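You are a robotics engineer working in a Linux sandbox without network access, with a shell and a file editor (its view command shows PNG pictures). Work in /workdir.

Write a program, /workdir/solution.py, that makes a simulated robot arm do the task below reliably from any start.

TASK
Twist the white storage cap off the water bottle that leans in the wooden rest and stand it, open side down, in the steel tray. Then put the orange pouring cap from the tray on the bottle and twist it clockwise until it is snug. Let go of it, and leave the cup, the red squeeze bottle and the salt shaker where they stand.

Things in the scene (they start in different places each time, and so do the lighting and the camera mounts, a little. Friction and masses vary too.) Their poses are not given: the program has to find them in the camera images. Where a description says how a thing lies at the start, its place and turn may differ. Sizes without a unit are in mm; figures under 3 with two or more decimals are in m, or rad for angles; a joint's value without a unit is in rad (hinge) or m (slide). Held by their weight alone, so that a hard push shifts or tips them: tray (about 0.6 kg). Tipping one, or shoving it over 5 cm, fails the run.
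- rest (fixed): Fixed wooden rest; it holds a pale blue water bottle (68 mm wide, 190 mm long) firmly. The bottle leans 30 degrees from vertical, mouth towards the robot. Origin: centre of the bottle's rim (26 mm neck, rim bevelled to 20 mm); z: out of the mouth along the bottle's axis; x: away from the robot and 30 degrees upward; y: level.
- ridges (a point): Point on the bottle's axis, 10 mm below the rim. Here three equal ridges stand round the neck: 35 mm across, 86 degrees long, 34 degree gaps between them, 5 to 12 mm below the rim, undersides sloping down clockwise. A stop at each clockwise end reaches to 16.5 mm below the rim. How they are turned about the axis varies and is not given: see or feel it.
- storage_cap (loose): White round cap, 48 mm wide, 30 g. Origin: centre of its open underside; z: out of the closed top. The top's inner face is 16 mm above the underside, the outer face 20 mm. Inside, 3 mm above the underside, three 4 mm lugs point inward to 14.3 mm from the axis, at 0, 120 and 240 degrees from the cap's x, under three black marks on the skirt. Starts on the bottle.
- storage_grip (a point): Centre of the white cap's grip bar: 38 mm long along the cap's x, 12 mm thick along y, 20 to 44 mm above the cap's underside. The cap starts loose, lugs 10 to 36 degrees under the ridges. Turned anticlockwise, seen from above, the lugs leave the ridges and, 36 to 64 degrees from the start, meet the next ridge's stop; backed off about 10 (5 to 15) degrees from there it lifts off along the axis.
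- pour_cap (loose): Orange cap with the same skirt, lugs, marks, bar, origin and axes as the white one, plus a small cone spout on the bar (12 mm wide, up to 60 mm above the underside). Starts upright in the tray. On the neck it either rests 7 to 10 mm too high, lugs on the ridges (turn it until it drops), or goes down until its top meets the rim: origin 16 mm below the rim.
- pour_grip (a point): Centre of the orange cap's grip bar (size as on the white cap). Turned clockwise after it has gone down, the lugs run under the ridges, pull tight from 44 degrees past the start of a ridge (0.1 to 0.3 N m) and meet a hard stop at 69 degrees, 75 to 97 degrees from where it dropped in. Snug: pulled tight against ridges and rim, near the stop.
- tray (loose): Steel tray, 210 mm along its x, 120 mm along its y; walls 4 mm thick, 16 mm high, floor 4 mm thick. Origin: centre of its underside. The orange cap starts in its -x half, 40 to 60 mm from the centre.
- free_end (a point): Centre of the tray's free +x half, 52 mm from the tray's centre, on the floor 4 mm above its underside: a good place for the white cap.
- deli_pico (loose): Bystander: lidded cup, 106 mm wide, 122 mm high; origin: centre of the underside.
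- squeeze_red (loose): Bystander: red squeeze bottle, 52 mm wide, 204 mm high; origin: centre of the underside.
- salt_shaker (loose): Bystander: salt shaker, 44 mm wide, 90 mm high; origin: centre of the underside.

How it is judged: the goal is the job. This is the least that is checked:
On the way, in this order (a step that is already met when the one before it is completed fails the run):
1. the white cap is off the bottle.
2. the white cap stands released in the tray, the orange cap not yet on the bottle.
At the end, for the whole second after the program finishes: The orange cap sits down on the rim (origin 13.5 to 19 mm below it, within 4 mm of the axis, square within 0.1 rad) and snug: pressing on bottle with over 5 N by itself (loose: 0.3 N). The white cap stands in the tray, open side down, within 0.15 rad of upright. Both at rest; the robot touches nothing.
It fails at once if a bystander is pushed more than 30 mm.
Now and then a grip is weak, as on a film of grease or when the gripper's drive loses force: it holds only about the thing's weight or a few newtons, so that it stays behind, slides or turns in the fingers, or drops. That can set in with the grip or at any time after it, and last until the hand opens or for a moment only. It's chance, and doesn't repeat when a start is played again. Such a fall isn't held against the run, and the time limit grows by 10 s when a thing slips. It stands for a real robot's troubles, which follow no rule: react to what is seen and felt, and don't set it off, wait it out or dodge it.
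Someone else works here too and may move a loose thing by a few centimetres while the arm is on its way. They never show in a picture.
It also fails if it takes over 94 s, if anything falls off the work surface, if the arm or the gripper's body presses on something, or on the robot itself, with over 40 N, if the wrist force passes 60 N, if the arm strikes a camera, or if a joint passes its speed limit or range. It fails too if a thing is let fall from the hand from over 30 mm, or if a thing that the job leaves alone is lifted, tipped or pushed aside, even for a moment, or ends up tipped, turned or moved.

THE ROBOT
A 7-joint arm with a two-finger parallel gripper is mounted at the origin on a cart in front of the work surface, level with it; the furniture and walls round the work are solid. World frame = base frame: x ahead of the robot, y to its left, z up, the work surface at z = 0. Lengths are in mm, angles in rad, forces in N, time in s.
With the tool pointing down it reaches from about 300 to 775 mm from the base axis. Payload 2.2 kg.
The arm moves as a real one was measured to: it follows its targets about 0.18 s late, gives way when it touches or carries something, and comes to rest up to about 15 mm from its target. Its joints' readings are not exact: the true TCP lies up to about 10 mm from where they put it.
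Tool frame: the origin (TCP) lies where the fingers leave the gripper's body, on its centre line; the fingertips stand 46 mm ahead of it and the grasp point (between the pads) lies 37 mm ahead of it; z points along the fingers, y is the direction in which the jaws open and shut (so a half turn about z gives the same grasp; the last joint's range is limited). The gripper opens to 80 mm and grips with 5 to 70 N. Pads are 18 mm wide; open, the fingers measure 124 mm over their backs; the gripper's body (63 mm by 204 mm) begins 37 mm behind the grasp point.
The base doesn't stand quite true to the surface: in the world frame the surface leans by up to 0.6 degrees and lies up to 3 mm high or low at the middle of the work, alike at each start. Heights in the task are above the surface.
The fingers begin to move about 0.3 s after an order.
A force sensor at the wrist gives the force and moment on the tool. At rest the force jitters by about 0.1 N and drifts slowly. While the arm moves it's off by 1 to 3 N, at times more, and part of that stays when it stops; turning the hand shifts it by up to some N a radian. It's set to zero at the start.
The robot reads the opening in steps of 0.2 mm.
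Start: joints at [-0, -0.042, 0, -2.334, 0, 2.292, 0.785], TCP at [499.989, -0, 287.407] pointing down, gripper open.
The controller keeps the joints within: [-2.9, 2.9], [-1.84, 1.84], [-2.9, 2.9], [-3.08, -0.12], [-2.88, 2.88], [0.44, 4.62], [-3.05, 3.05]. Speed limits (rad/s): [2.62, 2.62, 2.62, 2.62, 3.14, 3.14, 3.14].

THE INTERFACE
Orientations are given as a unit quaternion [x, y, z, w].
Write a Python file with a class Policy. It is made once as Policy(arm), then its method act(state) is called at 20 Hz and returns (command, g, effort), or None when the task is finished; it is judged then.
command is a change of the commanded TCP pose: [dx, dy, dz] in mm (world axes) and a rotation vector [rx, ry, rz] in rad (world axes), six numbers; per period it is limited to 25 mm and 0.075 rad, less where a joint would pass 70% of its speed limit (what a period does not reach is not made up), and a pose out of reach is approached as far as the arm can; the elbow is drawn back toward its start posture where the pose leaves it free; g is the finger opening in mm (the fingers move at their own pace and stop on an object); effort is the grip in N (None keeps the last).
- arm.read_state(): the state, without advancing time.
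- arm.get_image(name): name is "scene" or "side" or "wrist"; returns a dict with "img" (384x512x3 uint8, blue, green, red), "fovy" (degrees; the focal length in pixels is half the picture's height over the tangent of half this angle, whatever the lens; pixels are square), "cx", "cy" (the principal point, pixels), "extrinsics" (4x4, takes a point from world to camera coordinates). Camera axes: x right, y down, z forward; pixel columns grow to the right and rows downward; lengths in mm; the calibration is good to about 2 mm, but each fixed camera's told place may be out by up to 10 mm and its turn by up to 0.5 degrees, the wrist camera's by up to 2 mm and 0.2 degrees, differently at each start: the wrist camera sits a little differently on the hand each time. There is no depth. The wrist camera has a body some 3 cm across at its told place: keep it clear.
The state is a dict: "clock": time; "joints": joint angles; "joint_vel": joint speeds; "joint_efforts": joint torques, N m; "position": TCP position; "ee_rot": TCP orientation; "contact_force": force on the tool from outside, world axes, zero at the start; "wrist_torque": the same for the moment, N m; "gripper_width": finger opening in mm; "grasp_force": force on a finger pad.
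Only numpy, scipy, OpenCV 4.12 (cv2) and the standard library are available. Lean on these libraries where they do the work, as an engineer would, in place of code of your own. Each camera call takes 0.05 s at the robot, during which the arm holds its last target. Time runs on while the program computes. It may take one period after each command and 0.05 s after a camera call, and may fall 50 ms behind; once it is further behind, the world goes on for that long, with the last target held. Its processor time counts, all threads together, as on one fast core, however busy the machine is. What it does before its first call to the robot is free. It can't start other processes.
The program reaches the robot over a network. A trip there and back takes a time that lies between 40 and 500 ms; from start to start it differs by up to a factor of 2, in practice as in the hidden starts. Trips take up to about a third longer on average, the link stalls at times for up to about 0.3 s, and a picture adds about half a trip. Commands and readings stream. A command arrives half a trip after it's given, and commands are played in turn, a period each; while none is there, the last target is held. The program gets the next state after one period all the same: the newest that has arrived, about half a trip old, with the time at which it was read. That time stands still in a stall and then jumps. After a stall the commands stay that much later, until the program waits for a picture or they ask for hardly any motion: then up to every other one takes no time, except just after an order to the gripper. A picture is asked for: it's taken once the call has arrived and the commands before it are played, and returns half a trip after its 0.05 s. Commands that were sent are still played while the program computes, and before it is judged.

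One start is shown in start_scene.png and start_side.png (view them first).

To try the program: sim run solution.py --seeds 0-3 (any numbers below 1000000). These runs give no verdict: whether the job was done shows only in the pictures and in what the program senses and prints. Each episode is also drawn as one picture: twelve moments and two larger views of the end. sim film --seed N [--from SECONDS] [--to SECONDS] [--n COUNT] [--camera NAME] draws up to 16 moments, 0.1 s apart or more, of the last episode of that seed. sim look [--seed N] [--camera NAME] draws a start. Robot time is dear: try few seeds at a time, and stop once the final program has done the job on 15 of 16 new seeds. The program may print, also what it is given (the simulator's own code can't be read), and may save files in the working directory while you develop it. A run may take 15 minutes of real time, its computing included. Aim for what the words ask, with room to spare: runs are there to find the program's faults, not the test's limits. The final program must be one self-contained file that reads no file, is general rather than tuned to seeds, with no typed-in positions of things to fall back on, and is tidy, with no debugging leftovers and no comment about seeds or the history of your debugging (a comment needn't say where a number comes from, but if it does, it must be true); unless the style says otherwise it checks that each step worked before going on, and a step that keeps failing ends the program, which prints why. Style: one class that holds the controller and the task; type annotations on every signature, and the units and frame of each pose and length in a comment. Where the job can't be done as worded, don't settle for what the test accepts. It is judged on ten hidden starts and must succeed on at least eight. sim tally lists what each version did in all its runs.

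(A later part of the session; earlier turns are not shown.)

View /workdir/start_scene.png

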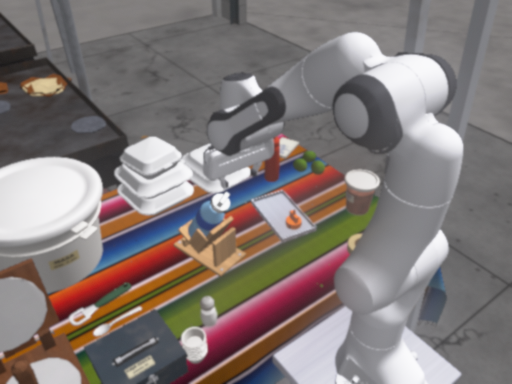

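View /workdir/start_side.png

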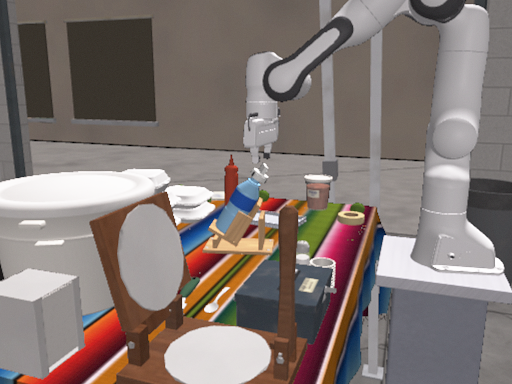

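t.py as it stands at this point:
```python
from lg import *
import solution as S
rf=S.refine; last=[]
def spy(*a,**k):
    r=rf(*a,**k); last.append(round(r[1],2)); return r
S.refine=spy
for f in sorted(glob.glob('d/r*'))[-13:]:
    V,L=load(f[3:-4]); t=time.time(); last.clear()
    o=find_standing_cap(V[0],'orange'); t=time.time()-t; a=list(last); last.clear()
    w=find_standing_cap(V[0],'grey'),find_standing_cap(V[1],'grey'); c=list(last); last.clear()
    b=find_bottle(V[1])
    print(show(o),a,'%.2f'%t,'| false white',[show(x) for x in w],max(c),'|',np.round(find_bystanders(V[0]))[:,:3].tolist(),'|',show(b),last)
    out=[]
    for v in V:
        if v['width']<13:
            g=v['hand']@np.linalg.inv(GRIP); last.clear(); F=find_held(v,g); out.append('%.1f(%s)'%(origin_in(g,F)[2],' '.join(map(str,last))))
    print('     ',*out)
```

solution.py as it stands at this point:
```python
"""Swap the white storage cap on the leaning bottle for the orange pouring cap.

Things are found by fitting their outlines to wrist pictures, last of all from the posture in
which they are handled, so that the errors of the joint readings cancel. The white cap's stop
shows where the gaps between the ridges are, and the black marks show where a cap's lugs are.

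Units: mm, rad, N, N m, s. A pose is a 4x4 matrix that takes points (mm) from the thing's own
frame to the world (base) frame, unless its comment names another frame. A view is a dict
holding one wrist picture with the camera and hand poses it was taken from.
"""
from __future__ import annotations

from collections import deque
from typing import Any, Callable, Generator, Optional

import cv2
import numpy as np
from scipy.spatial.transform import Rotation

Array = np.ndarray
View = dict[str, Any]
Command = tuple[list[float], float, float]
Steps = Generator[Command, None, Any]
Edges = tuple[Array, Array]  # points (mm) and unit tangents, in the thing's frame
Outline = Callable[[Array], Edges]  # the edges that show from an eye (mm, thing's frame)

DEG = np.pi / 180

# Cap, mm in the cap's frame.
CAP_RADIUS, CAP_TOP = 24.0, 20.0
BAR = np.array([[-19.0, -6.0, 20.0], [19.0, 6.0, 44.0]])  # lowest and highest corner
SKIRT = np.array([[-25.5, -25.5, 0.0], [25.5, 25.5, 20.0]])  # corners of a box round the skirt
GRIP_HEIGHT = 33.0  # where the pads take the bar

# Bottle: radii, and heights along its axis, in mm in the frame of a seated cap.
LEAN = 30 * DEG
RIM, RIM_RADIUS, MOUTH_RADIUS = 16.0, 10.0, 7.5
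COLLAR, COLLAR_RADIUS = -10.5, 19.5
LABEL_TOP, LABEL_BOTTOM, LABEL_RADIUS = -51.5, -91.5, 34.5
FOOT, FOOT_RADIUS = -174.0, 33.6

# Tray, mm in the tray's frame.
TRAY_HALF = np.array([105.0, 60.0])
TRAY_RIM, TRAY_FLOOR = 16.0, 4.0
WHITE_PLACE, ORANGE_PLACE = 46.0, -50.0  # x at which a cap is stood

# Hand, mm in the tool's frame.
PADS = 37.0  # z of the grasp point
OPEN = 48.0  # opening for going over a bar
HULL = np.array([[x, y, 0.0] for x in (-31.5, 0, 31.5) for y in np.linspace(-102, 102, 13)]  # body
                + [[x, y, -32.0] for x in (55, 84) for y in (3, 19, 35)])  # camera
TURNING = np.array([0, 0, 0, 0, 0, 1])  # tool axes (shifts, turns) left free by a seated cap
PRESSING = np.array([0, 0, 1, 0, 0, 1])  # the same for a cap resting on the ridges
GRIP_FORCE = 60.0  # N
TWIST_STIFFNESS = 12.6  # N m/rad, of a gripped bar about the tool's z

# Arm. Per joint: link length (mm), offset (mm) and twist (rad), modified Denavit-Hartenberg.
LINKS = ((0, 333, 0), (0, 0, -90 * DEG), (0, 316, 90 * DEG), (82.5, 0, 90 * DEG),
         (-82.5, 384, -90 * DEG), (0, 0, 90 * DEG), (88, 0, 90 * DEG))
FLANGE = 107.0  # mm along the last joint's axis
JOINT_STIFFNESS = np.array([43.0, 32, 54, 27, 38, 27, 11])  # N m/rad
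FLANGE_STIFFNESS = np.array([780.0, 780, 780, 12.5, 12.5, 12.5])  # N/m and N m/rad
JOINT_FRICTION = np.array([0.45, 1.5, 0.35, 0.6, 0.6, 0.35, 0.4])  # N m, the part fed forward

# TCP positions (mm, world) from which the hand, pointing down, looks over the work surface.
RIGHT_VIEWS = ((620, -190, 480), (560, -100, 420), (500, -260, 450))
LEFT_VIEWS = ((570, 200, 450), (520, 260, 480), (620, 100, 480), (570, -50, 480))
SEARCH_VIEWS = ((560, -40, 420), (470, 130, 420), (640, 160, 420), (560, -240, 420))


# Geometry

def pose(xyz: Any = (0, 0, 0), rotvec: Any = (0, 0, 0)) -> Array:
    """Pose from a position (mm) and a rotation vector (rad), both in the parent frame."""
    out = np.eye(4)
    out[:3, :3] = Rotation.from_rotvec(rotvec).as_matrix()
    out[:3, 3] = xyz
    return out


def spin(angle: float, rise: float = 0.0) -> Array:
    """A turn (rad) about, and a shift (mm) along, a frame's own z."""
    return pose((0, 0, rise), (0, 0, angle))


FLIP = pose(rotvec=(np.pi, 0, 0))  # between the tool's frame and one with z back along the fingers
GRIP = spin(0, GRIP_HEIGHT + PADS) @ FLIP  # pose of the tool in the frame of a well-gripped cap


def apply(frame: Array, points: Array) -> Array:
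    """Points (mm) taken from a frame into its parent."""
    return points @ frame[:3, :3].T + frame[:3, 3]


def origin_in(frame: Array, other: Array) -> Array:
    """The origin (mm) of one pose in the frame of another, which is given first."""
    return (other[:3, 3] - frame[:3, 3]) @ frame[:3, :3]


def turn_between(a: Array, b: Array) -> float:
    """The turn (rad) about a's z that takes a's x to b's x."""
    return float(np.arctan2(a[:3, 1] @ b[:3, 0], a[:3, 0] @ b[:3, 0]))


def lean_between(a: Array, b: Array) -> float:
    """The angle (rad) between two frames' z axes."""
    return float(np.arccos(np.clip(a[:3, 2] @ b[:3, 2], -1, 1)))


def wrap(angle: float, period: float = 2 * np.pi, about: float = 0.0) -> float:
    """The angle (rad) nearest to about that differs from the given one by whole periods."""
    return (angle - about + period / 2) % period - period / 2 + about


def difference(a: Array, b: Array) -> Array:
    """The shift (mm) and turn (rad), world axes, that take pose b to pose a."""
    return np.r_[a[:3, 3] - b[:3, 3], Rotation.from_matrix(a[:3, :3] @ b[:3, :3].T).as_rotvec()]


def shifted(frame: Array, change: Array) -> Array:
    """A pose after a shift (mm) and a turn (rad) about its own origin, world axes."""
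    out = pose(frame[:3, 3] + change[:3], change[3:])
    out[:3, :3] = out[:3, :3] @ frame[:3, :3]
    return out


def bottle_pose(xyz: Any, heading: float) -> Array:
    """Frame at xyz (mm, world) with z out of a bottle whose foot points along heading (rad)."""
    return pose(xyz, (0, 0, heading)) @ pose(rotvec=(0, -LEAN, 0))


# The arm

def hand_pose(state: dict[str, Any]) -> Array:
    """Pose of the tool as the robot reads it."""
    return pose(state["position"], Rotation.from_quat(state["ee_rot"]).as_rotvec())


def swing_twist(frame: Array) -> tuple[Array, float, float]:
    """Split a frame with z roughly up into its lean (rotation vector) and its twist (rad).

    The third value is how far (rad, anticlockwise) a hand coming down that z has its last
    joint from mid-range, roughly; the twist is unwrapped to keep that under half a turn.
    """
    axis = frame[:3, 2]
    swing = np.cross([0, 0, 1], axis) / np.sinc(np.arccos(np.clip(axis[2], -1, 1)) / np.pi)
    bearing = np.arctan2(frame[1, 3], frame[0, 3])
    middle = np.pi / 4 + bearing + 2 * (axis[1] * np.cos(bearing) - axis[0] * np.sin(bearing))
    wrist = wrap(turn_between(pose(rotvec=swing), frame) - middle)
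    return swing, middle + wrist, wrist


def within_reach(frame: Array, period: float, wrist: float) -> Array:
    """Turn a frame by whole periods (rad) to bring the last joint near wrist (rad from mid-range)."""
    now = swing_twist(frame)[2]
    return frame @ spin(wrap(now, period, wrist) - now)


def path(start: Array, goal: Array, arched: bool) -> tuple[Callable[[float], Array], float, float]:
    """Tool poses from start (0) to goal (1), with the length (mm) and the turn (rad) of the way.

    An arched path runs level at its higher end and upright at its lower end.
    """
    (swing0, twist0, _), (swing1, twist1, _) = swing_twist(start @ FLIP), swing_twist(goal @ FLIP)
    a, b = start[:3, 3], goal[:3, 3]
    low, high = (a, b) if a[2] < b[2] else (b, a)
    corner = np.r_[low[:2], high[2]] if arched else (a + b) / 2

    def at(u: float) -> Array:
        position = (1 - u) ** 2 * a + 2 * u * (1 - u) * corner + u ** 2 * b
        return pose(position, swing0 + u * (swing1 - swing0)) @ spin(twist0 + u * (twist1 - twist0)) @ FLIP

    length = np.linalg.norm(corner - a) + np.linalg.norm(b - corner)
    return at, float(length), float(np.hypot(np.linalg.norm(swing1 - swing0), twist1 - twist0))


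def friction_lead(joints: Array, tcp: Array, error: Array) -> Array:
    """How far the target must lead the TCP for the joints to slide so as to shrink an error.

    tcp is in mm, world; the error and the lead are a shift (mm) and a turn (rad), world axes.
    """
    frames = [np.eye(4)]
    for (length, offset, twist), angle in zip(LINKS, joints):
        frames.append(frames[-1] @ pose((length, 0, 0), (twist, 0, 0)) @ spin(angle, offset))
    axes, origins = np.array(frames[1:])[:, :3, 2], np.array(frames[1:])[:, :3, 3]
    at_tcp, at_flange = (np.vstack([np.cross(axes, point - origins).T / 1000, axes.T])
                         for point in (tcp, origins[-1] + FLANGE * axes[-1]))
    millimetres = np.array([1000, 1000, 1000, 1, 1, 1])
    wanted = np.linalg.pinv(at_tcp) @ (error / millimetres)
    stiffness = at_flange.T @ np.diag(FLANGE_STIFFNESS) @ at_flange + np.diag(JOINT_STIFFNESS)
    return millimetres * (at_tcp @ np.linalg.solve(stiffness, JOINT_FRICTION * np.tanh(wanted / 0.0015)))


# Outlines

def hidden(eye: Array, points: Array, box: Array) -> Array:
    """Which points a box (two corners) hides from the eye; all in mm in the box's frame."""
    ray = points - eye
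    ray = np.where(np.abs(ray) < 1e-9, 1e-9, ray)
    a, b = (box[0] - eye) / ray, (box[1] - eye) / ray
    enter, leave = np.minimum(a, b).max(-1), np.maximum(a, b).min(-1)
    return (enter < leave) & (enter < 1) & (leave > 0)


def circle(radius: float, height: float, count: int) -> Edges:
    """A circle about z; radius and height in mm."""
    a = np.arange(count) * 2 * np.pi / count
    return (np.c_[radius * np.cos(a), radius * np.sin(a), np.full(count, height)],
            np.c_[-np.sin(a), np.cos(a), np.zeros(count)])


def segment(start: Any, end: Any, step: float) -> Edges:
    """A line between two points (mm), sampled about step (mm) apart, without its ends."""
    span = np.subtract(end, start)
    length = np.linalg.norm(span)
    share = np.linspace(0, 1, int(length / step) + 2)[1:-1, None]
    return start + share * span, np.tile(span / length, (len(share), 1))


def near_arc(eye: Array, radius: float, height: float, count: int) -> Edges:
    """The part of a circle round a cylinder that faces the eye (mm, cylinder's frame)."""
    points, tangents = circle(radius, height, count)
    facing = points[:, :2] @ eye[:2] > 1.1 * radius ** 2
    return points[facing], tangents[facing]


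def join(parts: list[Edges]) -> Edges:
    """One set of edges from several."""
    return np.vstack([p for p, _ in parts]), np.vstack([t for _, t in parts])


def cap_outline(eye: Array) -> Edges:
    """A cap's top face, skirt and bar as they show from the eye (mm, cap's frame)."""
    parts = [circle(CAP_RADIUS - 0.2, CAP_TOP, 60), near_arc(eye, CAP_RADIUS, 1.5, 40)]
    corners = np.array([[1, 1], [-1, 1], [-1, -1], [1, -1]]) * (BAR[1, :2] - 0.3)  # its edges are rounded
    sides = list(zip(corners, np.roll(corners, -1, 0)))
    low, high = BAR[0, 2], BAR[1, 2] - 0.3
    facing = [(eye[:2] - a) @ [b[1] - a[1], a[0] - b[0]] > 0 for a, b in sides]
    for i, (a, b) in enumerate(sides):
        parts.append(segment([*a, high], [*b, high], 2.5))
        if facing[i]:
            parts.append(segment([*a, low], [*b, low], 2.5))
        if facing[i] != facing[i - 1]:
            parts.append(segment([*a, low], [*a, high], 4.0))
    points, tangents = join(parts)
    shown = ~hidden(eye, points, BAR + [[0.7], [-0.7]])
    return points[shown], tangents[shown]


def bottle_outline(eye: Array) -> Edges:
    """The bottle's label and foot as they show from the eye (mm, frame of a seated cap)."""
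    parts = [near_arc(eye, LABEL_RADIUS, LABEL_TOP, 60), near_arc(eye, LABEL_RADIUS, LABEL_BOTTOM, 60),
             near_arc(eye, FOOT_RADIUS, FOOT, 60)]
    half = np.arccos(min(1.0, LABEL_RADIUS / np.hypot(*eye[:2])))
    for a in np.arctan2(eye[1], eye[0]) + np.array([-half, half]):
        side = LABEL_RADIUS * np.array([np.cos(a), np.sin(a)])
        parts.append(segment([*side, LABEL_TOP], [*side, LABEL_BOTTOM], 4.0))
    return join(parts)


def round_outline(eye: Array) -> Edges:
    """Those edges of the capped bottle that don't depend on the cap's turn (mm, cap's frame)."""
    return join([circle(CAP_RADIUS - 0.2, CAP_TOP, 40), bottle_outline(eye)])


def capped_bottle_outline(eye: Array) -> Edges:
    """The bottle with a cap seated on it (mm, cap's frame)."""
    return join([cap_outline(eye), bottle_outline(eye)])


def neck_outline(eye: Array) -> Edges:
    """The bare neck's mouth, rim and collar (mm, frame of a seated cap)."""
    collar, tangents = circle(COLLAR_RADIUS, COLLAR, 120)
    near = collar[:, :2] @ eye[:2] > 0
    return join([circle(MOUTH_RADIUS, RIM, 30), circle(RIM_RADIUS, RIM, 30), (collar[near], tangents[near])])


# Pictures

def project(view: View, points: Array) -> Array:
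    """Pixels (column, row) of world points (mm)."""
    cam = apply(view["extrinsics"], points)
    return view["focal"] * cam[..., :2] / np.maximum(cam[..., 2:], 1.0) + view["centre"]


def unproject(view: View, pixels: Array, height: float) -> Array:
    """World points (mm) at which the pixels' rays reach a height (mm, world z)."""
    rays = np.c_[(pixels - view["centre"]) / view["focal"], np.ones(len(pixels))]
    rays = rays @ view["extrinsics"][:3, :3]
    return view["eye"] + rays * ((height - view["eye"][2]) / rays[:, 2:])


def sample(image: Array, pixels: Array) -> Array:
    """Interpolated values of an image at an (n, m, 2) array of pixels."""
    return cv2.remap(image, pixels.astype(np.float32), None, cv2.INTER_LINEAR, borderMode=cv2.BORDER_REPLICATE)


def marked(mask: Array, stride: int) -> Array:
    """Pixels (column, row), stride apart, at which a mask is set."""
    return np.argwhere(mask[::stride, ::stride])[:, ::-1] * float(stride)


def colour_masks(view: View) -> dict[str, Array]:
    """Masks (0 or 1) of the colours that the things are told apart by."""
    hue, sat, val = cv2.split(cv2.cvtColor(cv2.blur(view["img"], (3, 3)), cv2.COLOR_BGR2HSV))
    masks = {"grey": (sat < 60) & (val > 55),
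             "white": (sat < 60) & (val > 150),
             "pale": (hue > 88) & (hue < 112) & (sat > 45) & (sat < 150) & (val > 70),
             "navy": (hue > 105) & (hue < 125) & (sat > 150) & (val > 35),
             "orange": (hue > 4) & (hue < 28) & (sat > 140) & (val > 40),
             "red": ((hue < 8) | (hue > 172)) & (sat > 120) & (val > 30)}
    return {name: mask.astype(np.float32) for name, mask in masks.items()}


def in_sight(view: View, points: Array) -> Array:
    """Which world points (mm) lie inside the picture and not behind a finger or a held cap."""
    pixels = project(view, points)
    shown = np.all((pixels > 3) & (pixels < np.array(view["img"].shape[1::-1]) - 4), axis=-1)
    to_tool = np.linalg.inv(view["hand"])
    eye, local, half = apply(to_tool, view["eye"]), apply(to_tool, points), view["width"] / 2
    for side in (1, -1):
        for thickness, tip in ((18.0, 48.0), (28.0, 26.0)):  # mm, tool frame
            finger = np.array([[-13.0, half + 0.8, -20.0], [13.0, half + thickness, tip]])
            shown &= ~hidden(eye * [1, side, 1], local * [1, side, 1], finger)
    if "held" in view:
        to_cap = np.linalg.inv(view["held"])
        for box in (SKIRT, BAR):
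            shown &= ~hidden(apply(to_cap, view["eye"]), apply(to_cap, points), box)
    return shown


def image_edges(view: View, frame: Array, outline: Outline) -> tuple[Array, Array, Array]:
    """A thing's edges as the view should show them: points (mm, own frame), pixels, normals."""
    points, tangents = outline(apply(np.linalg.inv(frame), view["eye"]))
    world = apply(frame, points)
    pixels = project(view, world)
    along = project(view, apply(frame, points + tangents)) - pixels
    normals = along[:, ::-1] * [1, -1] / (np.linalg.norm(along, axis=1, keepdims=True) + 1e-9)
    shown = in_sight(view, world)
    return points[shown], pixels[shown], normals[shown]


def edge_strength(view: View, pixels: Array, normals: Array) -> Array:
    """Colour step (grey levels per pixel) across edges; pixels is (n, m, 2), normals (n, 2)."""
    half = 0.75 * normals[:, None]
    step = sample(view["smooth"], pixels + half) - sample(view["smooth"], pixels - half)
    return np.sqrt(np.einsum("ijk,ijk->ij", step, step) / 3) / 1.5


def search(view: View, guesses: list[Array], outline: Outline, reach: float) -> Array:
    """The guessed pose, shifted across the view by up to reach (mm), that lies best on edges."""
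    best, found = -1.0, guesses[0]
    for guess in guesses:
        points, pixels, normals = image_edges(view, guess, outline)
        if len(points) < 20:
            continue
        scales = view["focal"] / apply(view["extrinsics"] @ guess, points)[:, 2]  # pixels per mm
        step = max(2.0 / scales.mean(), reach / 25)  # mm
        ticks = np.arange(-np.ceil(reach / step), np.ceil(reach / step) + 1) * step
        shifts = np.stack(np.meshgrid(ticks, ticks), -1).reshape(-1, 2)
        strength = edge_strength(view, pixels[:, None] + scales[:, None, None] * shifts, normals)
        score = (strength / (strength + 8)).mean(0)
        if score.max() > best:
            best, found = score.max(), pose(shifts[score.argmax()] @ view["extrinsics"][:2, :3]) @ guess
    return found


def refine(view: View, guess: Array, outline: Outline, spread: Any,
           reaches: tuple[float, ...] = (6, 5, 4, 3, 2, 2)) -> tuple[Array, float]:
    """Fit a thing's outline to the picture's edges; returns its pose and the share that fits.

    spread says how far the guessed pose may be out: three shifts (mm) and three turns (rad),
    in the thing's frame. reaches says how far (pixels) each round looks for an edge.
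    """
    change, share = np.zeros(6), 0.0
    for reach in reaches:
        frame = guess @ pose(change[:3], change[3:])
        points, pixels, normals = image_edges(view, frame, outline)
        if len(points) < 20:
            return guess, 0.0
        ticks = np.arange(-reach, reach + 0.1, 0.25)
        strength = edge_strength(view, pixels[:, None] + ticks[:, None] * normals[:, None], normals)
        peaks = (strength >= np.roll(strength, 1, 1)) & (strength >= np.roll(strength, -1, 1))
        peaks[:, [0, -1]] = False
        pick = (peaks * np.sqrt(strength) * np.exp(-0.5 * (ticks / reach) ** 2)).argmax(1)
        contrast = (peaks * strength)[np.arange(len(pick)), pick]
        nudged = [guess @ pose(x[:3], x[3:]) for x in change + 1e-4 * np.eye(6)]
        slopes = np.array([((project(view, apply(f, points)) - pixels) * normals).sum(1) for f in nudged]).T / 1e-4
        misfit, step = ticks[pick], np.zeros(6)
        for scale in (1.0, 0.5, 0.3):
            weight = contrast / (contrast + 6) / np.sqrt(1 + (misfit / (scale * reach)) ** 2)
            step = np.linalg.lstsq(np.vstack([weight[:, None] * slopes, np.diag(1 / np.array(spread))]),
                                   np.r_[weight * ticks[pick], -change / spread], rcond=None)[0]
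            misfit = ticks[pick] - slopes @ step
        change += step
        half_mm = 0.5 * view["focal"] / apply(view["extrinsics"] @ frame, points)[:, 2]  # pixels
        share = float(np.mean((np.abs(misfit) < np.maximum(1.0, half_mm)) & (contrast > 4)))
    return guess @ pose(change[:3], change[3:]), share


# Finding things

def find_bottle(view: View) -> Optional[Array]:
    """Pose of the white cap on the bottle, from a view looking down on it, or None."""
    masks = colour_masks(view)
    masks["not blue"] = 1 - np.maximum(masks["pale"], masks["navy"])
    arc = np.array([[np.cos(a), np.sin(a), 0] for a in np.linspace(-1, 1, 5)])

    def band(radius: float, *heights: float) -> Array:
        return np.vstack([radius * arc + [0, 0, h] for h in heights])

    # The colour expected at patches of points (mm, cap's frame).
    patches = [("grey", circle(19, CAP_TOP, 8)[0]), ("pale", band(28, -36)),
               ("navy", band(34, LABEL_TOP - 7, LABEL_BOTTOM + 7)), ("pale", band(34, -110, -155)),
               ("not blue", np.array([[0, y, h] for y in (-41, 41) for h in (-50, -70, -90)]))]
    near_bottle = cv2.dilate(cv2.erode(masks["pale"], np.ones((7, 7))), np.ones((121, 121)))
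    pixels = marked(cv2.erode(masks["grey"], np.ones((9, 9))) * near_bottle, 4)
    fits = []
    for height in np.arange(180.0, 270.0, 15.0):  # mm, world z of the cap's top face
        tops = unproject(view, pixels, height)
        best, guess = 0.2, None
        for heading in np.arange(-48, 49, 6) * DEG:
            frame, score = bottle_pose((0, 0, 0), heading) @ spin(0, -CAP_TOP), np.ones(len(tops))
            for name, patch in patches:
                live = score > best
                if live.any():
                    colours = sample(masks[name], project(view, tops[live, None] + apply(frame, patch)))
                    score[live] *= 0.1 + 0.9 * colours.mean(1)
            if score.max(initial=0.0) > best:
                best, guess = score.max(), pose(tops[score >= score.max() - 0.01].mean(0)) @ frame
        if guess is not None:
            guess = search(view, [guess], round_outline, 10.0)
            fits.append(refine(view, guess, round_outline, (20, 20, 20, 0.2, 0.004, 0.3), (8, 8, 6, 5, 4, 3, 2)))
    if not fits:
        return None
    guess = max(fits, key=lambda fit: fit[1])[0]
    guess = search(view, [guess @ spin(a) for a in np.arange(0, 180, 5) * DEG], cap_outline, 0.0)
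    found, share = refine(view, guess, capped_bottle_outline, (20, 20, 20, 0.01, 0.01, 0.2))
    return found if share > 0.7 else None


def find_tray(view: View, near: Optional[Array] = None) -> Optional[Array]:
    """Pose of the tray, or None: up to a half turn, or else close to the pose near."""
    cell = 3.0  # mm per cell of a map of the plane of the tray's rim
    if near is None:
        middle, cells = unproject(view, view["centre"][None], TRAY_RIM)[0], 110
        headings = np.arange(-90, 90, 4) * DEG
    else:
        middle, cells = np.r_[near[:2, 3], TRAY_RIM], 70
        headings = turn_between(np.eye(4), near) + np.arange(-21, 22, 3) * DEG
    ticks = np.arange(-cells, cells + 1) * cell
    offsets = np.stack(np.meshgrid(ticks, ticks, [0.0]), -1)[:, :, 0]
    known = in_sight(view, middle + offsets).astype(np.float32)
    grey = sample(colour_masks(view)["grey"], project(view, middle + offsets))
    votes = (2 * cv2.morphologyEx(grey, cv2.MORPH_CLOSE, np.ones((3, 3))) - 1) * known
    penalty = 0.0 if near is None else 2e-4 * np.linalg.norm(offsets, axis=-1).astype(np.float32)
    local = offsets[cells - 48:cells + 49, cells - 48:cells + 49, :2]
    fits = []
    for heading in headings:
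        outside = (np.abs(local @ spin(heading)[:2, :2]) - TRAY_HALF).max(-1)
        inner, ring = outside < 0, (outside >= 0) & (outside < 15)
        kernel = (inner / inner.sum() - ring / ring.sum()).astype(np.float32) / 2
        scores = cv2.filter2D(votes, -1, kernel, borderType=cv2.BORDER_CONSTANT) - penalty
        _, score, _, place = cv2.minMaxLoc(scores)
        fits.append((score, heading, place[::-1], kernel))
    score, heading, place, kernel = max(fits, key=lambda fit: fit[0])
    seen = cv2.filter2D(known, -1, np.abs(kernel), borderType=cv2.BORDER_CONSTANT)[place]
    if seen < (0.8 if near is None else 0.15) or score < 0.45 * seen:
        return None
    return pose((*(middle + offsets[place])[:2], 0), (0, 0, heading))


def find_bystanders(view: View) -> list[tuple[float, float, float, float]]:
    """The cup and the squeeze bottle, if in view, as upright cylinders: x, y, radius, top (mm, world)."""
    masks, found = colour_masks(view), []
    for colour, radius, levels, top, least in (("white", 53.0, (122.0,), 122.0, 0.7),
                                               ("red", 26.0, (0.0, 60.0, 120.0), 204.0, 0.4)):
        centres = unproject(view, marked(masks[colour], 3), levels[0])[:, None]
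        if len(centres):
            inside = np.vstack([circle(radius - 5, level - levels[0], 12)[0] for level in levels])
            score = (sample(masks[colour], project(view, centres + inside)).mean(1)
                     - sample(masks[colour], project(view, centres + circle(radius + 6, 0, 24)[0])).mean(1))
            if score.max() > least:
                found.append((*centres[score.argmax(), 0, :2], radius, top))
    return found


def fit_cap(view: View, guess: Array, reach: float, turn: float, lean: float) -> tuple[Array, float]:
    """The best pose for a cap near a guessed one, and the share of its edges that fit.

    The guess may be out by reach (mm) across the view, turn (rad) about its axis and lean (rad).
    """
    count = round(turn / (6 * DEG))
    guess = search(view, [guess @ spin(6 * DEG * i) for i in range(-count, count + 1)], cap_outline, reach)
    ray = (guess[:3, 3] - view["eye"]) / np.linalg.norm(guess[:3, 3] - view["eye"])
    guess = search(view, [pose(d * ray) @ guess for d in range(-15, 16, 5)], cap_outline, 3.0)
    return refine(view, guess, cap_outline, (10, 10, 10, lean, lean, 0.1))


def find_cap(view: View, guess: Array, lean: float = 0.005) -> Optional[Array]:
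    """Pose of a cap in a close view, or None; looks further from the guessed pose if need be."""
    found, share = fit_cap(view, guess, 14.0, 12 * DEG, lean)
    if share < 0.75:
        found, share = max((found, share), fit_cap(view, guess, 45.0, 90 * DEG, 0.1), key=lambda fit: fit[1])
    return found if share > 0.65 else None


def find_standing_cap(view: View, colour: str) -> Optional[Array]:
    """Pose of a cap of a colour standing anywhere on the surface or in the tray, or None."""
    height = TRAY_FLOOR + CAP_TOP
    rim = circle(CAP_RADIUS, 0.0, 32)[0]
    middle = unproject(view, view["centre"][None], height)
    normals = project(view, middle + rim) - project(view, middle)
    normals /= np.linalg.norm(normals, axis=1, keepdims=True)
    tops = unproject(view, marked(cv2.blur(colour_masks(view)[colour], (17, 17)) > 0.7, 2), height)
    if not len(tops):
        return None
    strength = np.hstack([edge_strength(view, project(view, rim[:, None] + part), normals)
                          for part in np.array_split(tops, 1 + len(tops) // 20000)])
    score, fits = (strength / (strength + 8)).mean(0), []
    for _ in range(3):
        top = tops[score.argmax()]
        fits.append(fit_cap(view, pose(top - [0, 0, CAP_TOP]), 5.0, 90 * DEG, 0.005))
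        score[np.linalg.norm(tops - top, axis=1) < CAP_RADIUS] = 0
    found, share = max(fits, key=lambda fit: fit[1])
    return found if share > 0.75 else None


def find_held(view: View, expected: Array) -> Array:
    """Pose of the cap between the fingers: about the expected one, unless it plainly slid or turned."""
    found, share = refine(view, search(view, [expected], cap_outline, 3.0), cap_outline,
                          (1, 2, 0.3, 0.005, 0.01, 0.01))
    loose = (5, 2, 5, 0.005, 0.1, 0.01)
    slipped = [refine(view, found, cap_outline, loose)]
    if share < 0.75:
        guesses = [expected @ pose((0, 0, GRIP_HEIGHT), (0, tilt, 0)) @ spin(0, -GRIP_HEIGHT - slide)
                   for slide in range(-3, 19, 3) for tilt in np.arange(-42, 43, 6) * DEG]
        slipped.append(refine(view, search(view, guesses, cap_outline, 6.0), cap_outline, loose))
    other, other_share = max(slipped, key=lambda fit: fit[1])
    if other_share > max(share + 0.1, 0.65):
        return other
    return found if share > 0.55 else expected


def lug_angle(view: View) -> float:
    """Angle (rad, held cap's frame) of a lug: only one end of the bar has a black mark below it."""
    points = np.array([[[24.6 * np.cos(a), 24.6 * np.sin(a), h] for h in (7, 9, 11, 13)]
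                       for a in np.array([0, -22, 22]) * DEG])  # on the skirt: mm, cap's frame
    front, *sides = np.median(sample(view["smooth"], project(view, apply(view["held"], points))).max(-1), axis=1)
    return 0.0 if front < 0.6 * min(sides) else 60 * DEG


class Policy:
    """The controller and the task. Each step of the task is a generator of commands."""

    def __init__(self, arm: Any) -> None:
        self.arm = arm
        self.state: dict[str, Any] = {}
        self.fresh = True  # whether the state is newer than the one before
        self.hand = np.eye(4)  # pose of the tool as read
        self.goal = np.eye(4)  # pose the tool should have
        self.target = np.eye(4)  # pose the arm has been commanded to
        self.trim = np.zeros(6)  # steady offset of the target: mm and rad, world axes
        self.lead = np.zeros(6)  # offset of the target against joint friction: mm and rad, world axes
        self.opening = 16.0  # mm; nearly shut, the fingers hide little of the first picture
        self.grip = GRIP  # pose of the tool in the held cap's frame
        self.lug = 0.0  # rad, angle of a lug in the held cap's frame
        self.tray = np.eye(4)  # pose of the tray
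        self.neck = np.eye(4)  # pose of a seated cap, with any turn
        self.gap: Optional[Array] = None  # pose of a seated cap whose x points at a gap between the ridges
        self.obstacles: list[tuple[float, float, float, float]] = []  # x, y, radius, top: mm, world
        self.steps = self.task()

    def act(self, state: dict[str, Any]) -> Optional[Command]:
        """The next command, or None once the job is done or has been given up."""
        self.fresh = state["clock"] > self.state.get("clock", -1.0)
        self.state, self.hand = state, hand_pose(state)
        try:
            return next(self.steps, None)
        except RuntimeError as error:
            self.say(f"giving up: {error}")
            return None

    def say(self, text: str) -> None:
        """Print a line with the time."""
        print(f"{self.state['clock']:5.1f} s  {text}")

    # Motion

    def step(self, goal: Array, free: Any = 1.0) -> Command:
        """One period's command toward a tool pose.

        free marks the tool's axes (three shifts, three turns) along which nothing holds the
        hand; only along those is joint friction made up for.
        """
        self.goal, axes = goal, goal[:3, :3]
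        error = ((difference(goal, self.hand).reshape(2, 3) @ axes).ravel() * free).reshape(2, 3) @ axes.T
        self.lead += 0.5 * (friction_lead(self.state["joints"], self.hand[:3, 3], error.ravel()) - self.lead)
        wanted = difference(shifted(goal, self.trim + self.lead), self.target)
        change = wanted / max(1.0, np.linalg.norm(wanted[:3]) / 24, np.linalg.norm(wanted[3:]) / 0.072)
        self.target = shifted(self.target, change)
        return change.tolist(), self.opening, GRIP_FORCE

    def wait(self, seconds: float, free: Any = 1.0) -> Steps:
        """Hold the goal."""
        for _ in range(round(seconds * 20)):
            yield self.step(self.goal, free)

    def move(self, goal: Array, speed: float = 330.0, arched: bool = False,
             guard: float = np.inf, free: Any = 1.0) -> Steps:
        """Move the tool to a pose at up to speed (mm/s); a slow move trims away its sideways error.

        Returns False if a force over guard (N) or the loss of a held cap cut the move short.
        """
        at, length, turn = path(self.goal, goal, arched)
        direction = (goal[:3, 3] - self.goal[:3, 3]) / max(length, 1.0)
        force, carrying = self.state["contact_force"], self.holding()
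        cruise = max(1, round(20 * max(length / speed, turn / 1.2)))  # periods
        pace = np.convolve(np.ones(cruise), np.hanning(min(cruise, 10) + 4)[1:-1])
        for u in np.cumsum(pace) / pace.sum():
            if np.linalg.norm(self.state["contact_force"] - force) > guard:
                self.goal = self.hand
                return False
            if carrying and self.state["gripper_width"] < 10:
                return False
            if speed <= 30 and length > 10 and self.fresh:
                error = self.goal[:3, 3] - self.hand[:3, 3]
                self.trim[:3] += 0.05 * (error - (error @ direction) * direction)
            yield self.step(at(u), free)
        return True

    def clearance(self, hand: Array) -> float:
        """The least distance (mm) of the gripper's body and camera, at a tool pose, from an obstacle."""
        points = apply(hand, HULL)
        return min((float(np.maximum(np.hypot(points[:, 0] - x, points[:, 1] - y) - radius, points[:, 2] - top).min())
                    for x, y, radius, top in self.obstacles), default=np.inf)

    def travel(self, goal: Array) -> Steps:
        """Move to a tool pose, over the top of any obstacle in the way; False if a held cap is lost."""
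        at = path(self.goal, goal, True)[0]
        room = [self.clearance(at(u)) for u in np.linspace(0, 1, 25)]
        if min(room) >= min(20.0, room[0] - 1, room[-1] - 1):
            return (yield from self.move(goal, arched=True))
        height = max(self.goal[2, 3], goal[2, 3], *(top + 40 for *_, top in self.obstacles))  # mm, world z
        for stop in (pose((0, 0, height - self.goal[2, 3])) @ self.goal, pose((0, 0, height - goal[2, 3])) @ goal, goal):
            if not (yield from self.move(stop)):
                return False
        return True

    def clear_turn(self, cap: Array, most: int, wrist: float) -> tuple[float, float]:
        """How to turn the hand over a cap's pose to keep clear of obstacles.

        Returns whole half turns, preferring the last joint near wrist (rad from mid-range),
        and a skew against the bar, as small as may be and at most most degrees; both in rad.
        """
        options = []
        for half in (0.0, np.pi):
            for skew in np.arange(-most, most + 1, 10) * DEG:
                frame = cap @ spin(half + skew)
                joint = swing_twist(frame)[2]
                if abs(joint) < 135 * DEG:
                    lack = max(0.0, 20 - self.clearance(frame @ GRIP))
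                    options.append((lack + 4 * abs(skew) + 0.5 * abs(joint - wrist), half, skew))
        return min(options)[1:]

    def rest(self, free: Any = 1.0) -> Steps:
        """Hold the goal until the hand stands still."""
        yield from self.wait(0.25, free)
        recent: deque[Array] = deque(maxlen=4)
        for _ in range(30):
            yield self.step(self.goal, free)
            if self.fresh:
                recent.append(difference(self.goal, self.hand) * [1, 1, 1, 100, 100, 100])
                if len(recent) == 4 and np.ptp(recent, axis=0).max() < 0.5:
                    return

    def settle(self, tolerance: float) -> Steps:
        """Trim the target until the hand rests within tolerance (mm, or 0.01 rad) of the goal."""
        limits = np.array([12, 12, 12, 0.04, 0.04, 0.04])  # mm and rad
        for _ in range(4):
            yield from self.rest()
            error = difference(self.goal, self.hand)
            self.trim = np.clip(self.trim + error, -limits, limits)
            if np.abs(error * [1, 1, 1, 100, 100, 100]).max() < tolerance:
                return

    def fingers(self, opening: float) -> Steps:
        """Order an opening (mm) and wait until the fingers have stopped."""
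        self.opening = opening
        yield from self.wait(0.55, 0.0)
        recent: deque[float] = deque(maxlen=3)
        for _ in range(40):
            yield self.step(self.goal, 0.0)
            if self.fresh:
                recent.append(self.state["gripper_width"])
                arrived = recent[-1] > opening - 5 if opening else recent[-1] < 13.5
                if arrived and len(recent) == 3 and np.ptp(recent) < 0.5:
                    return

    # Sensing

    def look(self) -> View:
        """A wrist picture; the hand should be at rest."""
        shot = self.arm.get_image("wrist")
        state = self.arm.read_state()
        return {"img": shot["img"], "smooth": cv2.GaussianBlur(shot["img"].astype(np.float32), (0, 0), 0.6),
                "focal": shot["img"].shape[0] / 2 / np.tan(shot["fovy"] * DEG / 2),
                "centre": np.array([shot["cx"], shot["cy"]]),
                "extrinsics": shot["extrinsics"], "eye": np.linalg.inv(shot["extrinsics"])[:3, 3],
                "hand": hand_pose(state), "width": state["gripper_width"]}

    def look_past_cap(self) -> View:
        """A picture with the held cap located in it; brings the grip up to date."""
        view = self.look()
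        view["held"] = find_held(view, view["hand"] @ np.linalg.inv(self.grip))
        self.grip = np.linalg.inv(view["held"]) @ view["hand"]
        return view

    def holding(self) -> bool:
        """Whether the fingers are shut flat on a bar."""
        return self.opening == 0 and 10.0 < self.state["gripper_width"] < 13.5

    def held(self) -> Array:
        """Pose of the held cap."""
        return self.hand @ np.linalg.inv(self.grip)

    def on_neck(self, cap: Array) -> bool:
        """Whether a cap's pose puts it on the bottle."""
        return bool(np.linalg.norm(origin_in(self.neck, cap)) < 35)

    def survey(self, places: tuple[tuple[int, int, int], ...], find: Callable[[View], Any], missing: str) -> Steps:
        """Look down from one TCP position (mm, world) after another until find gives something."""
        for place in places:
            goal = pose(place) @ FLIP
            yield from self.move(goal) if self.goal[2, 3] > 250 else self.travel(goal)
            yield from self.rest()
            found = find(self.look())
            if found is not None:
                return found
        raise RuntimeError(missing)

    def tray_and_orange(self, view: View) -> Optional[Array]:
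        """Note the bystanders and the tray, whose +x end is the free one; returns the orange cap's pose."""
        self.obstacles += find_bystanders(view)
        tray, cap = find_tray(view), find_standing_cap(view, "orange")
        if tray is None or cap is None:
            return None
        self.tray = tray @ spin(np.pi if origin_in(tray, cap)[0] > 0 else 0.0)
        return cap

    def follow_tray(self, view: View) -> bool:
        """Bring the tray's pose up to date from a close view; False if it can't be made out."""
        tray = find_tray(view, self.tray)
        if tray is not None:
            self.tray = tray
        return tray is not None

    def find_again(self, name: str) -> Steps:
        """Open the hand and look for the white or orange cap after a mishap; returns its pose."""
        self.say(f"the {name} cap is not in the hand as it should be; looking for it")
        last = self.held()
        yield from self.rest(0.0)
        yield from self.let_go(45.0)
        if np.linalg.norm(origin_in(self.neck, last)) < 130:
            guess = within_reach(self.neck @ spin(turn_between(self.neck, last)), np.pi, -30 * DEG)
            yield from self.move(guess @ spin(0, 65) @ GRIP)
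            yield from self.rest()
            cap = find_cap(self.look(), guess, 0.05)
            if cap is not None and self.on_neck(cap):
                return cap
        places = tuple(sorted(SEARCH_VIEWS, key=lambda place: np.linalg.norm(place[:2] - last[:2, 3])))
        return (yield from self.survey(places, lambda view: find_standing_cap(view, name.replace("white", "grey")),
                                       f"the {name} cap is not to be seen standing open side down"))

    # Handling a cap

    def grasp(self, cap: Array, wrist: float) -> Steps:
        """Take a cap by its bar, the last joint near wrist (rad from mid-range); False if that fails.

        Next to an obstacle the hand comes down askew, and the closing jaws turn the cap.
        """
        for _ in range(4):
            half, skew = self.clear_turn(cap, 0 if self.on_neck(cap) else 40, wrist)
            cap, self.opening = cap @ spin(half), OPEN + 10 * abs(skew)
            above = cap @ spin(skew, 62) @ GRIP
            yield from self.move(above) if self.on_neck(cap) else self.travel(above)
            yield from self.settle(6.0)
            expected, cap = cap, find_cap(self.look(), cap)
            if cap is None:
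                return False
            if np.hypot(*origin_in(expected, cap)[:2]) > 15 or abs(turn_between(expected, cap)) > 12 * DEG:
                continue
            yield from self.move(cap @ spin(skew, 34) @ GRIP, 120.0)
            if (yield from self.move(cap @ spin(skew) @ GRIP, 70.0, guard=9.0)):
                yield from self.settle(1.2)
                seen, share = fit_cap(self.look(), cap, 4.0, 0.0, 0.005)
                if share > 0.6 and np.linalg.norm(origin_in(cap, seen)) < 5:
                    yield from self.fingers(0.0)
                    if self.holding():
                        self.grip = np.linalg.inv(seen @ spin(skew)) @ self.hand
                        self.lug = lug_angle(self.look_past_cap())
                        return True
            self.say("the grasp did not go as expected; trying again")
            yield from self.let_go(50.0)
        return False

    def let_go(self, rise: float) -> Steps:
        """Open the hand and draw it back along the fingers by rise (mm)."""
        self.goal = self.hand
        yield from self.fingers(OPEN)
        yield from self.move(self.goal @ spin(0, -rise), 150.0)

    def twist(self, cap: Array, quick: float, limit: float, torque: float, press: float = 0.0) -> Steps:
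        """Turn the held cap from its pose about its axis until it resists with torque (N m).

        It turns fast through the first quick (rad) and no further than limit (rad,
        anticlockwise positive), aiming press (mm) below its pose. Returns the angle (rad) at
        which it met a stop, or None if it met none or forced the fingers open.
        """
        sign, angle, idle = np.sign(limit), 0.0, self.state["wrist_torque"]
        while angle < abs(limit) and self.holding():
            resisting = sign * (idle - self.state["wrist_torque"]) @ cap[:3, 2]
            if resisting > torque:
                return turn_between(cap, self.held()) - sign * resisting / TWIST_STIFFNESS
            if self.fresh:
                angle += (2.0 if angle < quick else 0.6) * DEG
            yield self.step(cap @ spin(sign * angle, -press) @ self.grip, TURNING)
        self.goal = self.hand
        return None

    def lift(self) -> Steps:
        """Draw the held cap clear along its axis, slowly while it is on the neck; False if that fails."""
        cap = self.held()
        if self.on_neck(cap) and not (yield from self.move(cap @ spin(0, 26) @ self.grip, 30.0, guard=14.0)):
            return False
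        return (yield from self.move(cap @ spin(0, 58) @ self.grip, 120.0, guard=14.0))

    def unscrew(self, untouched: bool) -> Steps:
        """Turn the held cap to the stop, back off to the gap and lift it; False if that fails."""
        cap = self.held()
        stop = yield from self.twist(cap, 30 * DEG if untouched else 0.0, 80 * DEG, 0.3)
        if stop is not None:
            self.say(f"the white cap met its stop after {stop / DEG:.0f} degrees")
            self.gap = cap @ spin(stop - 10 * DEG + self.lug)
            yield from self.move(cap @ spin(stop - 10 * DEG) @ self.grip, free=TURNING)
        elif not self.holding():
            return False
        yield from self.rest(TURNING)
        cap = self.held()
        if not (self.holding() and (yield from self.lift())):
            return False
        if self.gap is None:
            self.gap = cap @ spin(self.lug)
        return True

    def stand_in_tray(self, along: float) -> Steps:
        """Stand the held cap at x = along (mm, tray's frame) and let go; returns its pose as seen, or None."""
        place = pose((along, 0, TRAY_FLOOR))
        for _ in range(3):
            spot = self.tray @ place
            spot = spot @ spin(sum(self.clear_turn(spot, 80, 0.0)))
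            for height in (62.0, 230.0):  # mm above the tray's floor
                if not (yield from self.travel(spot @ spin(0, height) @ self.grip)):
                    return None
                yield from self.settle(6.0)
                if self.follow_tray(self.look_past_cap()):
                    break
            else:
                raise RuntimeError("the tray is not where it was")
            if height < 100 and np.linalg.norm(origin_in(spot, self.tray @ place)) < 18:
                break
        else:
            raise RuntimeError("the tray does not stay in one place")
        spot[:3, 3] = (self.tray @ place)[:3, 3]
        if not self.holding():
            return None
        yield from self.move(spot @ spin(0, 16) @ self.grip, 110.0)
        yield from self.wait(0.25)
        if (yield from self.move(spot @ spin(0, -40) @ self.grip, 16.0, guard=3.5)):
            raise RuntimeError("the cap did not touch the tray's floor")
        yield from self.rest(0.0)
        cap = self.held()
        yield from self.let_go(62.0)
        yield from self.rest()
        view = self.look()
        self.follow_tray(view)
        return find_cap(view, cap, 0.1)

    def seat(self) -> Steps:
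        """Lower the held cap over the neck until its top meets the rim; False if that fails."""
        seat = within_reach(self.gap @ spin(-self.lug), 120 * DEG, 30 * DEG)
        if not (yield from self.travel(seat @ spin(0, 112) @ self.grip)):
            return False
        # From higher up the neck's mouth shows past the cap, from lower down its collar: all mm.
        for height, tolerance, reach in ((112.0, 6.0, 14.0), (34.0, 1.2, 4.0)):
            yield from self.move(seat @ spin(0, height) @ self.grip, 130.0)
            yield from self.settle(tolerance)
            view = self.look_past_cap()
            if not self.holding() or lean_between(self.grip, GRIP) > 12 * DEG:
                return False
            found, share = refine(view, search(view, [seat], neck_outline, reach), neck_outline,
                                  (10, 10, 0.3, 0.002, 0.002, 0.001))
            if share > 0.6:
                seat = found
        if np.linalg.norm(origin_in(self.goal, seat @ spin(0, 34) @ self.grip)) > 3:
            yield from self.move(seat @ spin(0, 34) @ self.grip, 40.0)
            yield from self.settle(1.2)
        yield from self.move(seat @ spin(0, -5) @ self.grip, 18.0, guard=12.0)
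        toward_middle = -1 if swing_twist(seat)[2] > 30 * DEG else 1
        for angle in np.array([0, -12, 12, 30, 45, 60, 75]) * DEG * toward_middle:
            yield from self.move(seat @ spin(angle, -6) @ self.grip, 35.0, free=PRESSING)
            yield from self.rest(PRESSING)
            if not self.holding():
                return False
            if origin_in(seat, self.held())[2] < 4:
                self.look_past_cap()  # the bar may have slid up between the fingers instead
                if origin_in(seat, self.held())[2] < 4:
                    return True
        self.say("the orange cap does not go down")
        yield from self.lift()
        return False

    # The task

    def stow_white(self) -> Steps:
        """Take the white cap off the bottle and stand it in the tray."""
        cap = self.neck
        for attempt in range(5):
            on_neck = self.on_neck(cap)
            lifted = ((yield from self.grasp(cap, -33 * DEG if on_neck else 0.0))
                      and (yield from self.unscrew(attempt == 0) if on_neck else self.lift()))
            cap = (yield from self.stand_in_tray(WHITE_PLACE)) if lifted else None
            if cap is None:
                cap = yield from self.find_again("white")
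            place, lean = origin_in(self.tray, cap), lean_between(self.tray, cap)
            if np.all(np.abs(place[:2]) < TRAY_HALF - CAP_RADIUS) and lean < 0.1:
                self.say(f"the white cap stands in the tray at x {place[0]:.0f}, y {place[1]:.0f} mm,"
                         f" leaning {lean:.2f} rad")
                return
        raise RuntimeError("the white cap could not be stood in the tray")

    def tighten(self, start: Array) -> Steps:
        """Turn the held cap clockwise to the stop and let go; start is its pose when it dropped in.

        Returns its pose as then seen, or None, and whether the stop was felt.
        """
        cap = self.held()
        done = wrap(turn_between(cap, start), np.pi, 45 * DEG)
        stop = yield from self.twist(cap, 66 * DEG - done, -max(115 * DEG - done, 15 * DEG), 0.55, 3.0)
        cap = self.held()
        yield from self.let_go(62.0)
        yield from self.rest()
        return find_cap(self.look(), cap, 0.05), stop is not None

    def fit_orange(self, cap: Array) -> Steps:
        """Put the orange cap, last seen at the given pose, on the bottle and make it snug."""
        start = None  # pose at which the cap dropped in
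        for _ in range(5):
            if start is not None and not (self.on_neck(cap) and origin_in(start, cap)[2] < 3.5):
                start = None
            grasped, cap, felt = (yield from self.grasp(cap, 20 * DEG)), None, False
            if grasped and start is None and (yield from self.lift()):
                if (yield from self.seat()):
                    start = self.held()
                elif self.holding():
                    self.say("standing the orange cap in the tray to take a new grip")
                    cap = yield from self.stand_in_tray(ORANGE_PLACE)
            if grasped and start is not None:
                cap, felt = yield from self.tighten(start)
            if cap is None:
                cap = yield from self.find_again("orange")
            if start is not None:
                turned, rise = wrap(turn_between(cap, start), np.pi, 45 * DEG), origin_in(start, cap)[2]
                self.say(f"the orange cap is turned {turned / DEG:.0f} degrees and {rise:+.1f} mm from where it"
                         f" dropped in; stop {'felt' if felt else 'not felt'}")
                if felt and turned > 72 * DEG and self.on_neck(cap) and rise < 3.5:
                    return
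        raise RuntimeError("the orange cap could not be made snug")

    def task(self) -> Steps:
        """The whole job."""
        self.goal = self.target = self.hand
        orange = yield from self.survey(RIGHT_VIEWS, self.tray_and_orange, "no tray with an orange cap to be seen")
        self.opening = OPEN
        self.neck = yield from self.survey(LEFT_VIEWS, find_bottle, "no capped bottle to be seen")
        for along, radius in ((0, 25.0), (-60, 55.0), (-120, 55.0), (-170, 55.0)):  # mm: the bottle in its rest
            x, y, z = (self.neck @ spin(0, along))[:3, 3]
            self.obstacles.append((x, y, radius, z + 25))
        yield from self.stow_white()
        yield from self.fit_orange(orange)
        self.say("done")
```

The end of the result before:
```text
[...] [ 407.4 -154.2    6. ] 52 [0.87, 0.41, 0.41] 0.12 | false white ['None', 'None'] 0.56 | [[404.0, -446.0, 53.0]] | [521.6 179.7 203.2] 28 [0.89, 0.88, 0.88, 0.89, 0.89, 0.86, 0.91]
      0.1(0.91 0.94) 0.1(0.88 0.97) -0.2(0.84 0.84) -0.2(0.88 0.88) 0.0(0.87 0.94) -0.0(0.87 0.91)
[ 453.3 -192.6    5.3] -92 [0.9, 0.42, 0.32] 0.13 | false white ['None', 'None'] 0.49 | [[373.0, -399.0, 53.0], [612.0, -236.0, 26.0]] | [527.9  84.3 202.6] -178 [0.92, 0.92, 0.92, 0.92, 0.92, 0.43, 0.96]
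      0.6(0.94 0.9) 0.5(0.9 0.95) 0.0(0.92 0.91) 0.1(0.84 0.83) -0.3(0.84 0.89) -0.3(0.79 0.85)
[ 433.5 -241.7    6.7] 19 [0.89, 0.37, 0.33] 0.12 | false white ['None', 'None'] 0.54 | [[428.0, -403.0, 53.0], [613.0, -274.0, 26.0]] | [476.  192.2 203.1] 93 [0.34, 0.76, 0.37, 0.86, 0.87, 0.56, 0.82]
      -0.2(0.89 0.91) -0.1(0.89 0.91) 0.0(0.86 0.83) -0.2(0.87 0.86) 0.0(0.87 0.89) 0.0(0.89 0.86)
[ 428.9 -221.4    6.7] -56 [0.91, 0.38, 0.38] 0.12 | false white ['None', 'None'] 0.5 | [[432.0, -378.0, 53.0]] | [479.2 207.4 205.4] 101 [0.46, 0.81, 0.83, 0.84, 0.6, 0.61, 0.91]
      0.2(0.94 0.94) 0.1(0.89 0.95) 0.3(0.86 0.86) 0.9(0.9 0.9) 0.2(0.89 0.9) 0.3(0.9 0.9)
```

```bash
cd /workdir; python3 - <<'E'
s=open('solution.py').read()
s=s.replace('''            score = (sample(masks[colour], project(view, centres + inside)).mean(1)
                     - sample(masks[colour], project(view, centres + circle(radius + 6, 0, 24)[0])).mean(1))
''','''            around = sample(masks[colour], project(view, centres + circle(radius + 6, 0, 24)[0]))
            striped = (around[:, :12] * around[:, 12:]).max(1)  # the colour goes on to both sides: cloth
            score = sample(masks[colour], project(view, centres + inside)).mean(1) - around.mean(1) - striped
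''')
s=s.replace('''best, guess = score.max(), pose(tops[score >= score.max() - 0.01].mean(0)) @ frame
''','''best, guess = score.max(), pose(tops[score.argmax()]) @ frame
''').replace('''            guess = search(view, [guess], round_outline, 10.0)
''','''            guess = search(view, [shifted(guess, np.array([0, 0, 0, 0, 0, a * DEG])) for a in range(-12, 13, 4)],
                           round_outline, 12.0)
''')
open('solution.py','w').write(s)
E
sed -i 's/    b=find_bottle(V\[1\])/    t=time.time(); b=find_bottle(V[1]); t=time.time()-t/' t.py; python3 t.py | grep false | cut -d'|' -f1,3,4
```

```text
[ 489.5 -201.4    7. ] -25 [0.96, 0.38, 0.4] 0.21 | [[362.0, -443.0, 53.0], [613.0, -145.0, 26.0]] | [547.2 166.6 204.3] -27 [0.92, 0.91, 0.94, 0.94, 0.95, 0.94, 0.96]
[ 508.4 -153.4    8.5] -16 [0.9, 0.4, 0.31] 0.26 | [[379.0, -419.0, 53.0], [613.0, -207.0, 26.0]] | [540.3 145.6 206.5] 119 [0.4, 0.46, 0.88, 0.88, 0.89, 0.62, 0.92]
[ 526.4 -135.8    6.5] -48 [0.93, 0.33, 0.34] 0.23 | [[416.0, -395.0, 53.0], [613.0, -47.0, 26.0]] | [533.3 167.2 205.1] 86 [0.43, 0.43, 0.85, 0.86, 0.83, 0.59, 0.88]
[473.  -95.1   6.2] -43 [0.94, 0.4, 0.38] 0.27 | [[370.0, -420.0, 53.0], [609.0, -11.0, 26.0]] | [543.  194.7 203.5] 161 [0.89, 0.89, 0.9, 0.9, 0.9, 0.91, 0.95]
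[446.9 -65.4   1.7] 13 [0.9, 0.36, 0.36] 0.33 | [[404.0, -379.0, 53.0]] | [566.9 131.4 206.6] 102 [0.84, 0.82, 0.83, 0.84, 0.84, 0.86, 0.9]
[ 472.7 -129.7    3.4] -60 [0.92, 0.43, 0.29] 0.31 | [[361.0, -401.0, 53.0]] | [531.9 158.7 206.6] 92 [0.48, 0.89, 0.87, 0.87, 0.88, 0.77, 0.9]
[ 509.3 -243.3    7.6] 23 [0.94, 0.35, 0.36] 0.24 | [[420.0, -436.0, 53.0], [725.0, -315.0, 26.0]] | [522.5 228.  204.2] 148 [0.57, 0.94, 0.94, 0.94, 0.94, 0.36, 0.91]
[ 440.9 -123.1    7.5] 87 [0.88, 0.43, 0.41] 0.26 | [[416.0, -437.0, 53.0], [685.0, -296.0, 26.0]] | [488.4 229.8 202.4] 1 [0.47, 0.51, 0.91, 0.9, 0.9, 0.6, 0.91]
[480.2 -97.5   4.5] -1 [0.93, 0.39, 0.36] 0.26 | [[431.0, -407.0, 53.0], [612.0, 12.0, 26.0]] | [515.8 176.1 205.4] 141 [0.44, 0.87, 0.87, 0.87, 0.88, 0.51, 0.89]
[ 407.4 -154.2    6. ] 52 [0.87, 0.41, 0.41] 0.26 | [[404.0, -446.0, 53.0]] | [521.7 179.7 203.3] 28 [0.41, 0.86, 0.89, 0.89, 0.89, 0.86, 0.9]
[ 453.3 -192.6    5.3] -92 [0.9, 0.42, 0.32] 0.21 | [[373.0, -399.0, 53.0]] | [528.1  84.4 202.9] -178 [0.92, 0.92, 0.94, 0.94, 0.94, 0.41, 0.96]
[ 433.5 -241.7    6.7] 19 [0.89, 0.37, 0.33] 0.25 | [[424.0, -404.0, 53.0]] | [476.  192.2 203.1] 93 [0.84, 0.82, 0.87, 0.84, 0.87, 0.54, 0.82]
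[ 428.9 -221.4    6.7] -56 [0.91, 0.38, 0.38] 0.22 | [[432.0, -378.0, 53.0]] | [479.2 207.4 205.4] 101 [0.46, 0.49, 0.82, 0.84, 0.62, 0.51, 0.91]
```

```bash
cd /workdir; python3 - <<'E'
s=open('solution.py').read()
s=s.replace('''            striped = (around[:, :12] * around[:, 12:]).max(1)  # the colour goes on to both sides: cloth
''','').replace(" - around.mean(1) - striped"," - around.mean(1)")
s=s.replace('''    masks, found = colour_masks(view), []
''','''    masks, found = colour_masks(view), []
    masks["red"] *= masks["red"].mean(1, keepdims=True) < 0.35  # the cloth's red stripes fill whole rows
''')
open('solution.py','w').write(s)
E
python3 t.py | grep false | cut -d'|' -f3;  cat solution.py devtail.py > dev.py; sim run dev.py --seeds 11,7,8,20 | grep -v drawn
```

```text
 [[362.0, -443.0, 53.0], [725.0, -311.0, 26.0]] 
 [[379.0, -419.0, 53.0]] 
 [[416.0, -395.0, 53.0], [722.0, -297.0, 26.0]] 
 [[370.0, -420.0, 53.0]] 
 [[404.0, -379.0, 53.0]] 
 [[361.0, -401.0, 53.0]] 
 [[420.0, -436.0, 53.0], [725.0, -315.0, 26.0]] 
 [[416.0, -437.0, 53.0], [685.0, -296.0, 26.0]] 
 [[431.0, -407.0, 53.0]] 
 [[404.0, -446.0, 53.0]] 
 [[373.0, -399.0, 53.0]] 
 [[428.0, -403.0, 53.0]] 
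 [[432.0, -378.0, 53.0]] 
seed 11: ran (62.96 s, 2.18 s of it while the program computed)
  peaks (forces smoothed over 0.04 s; joint_speed as a share of its limit): {'wrist_N': 10.92, 'joint_speed': 0.44}
  printed:
    log 216415_88
     17.1 s  the white cap met its stop after 50 degrees
     29.9 s  the white cap stands in the tray at x 45, y -3 mm, leaning 0.02 rad
     60.6 s  the orange cap is turned 87 degrees and +0.1 mm from where it dropped in; stop felt
     60.6 s  done
seed 7: ran (55.63 s, 0.85 s of it while the program computed)
  peaks (forces smoothed over 0.04 s; joint_speed as a share of its limit): {'wrist_N': 11.91, 'joint_speed': 0.54}
  printed:
    log 216415_6
     15.3 s  the white cap met its stop after 56 degrees
     28.0 s  the white cap stands in the tray at x 50, y -1 mm, leaning 0.01 rad
     54.0 s  the orange cap is turned 85 degrees and -0.5 mm from where it dropped in; stop felt
     54.0 s  done
seed 8: ran (55.12 s, 0.92 s of it while the program computed)
  peaks (forces smoothed over 0.04 s; joint_speed as a share of its limit): {'wrist_N': 10.4, 'joint_speed': 0.58}
  printed:
    log 216415_11
     15.8 s  the white cap met its stop after 54 degrees
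     29.8 s  the white cap stands in the tray at x 46, y -2 mm, leaning 0.02 rad
     53.4 s  the orange cap is turned 86 degrees and +0.4 mm from where it dropped in; stop felt
     53.4 s  done
seed 20: ran (74.25 s, 1.1 s of it while the program computed)
  peaks (forces smoothed over 0.04 s; joint_speed as a share of its limit): {'wrist_N': 10.73, 'joint_speed': 0.58}
  printed:
    log 216416_28
     16.6 s  the white cap met its stop after 56 degrees
     29.6 s  the white cap stands in the tray at x 50, y -1 mm, leaning 0.02 rad
     39.2 s  the orange cap is not in the hand as it should be; looking for it
     72.5 s  the orange cap is turned 86 degrees and -0.3 mm from where it dropped in; stop felt
     72.5 s  done
4 run
```

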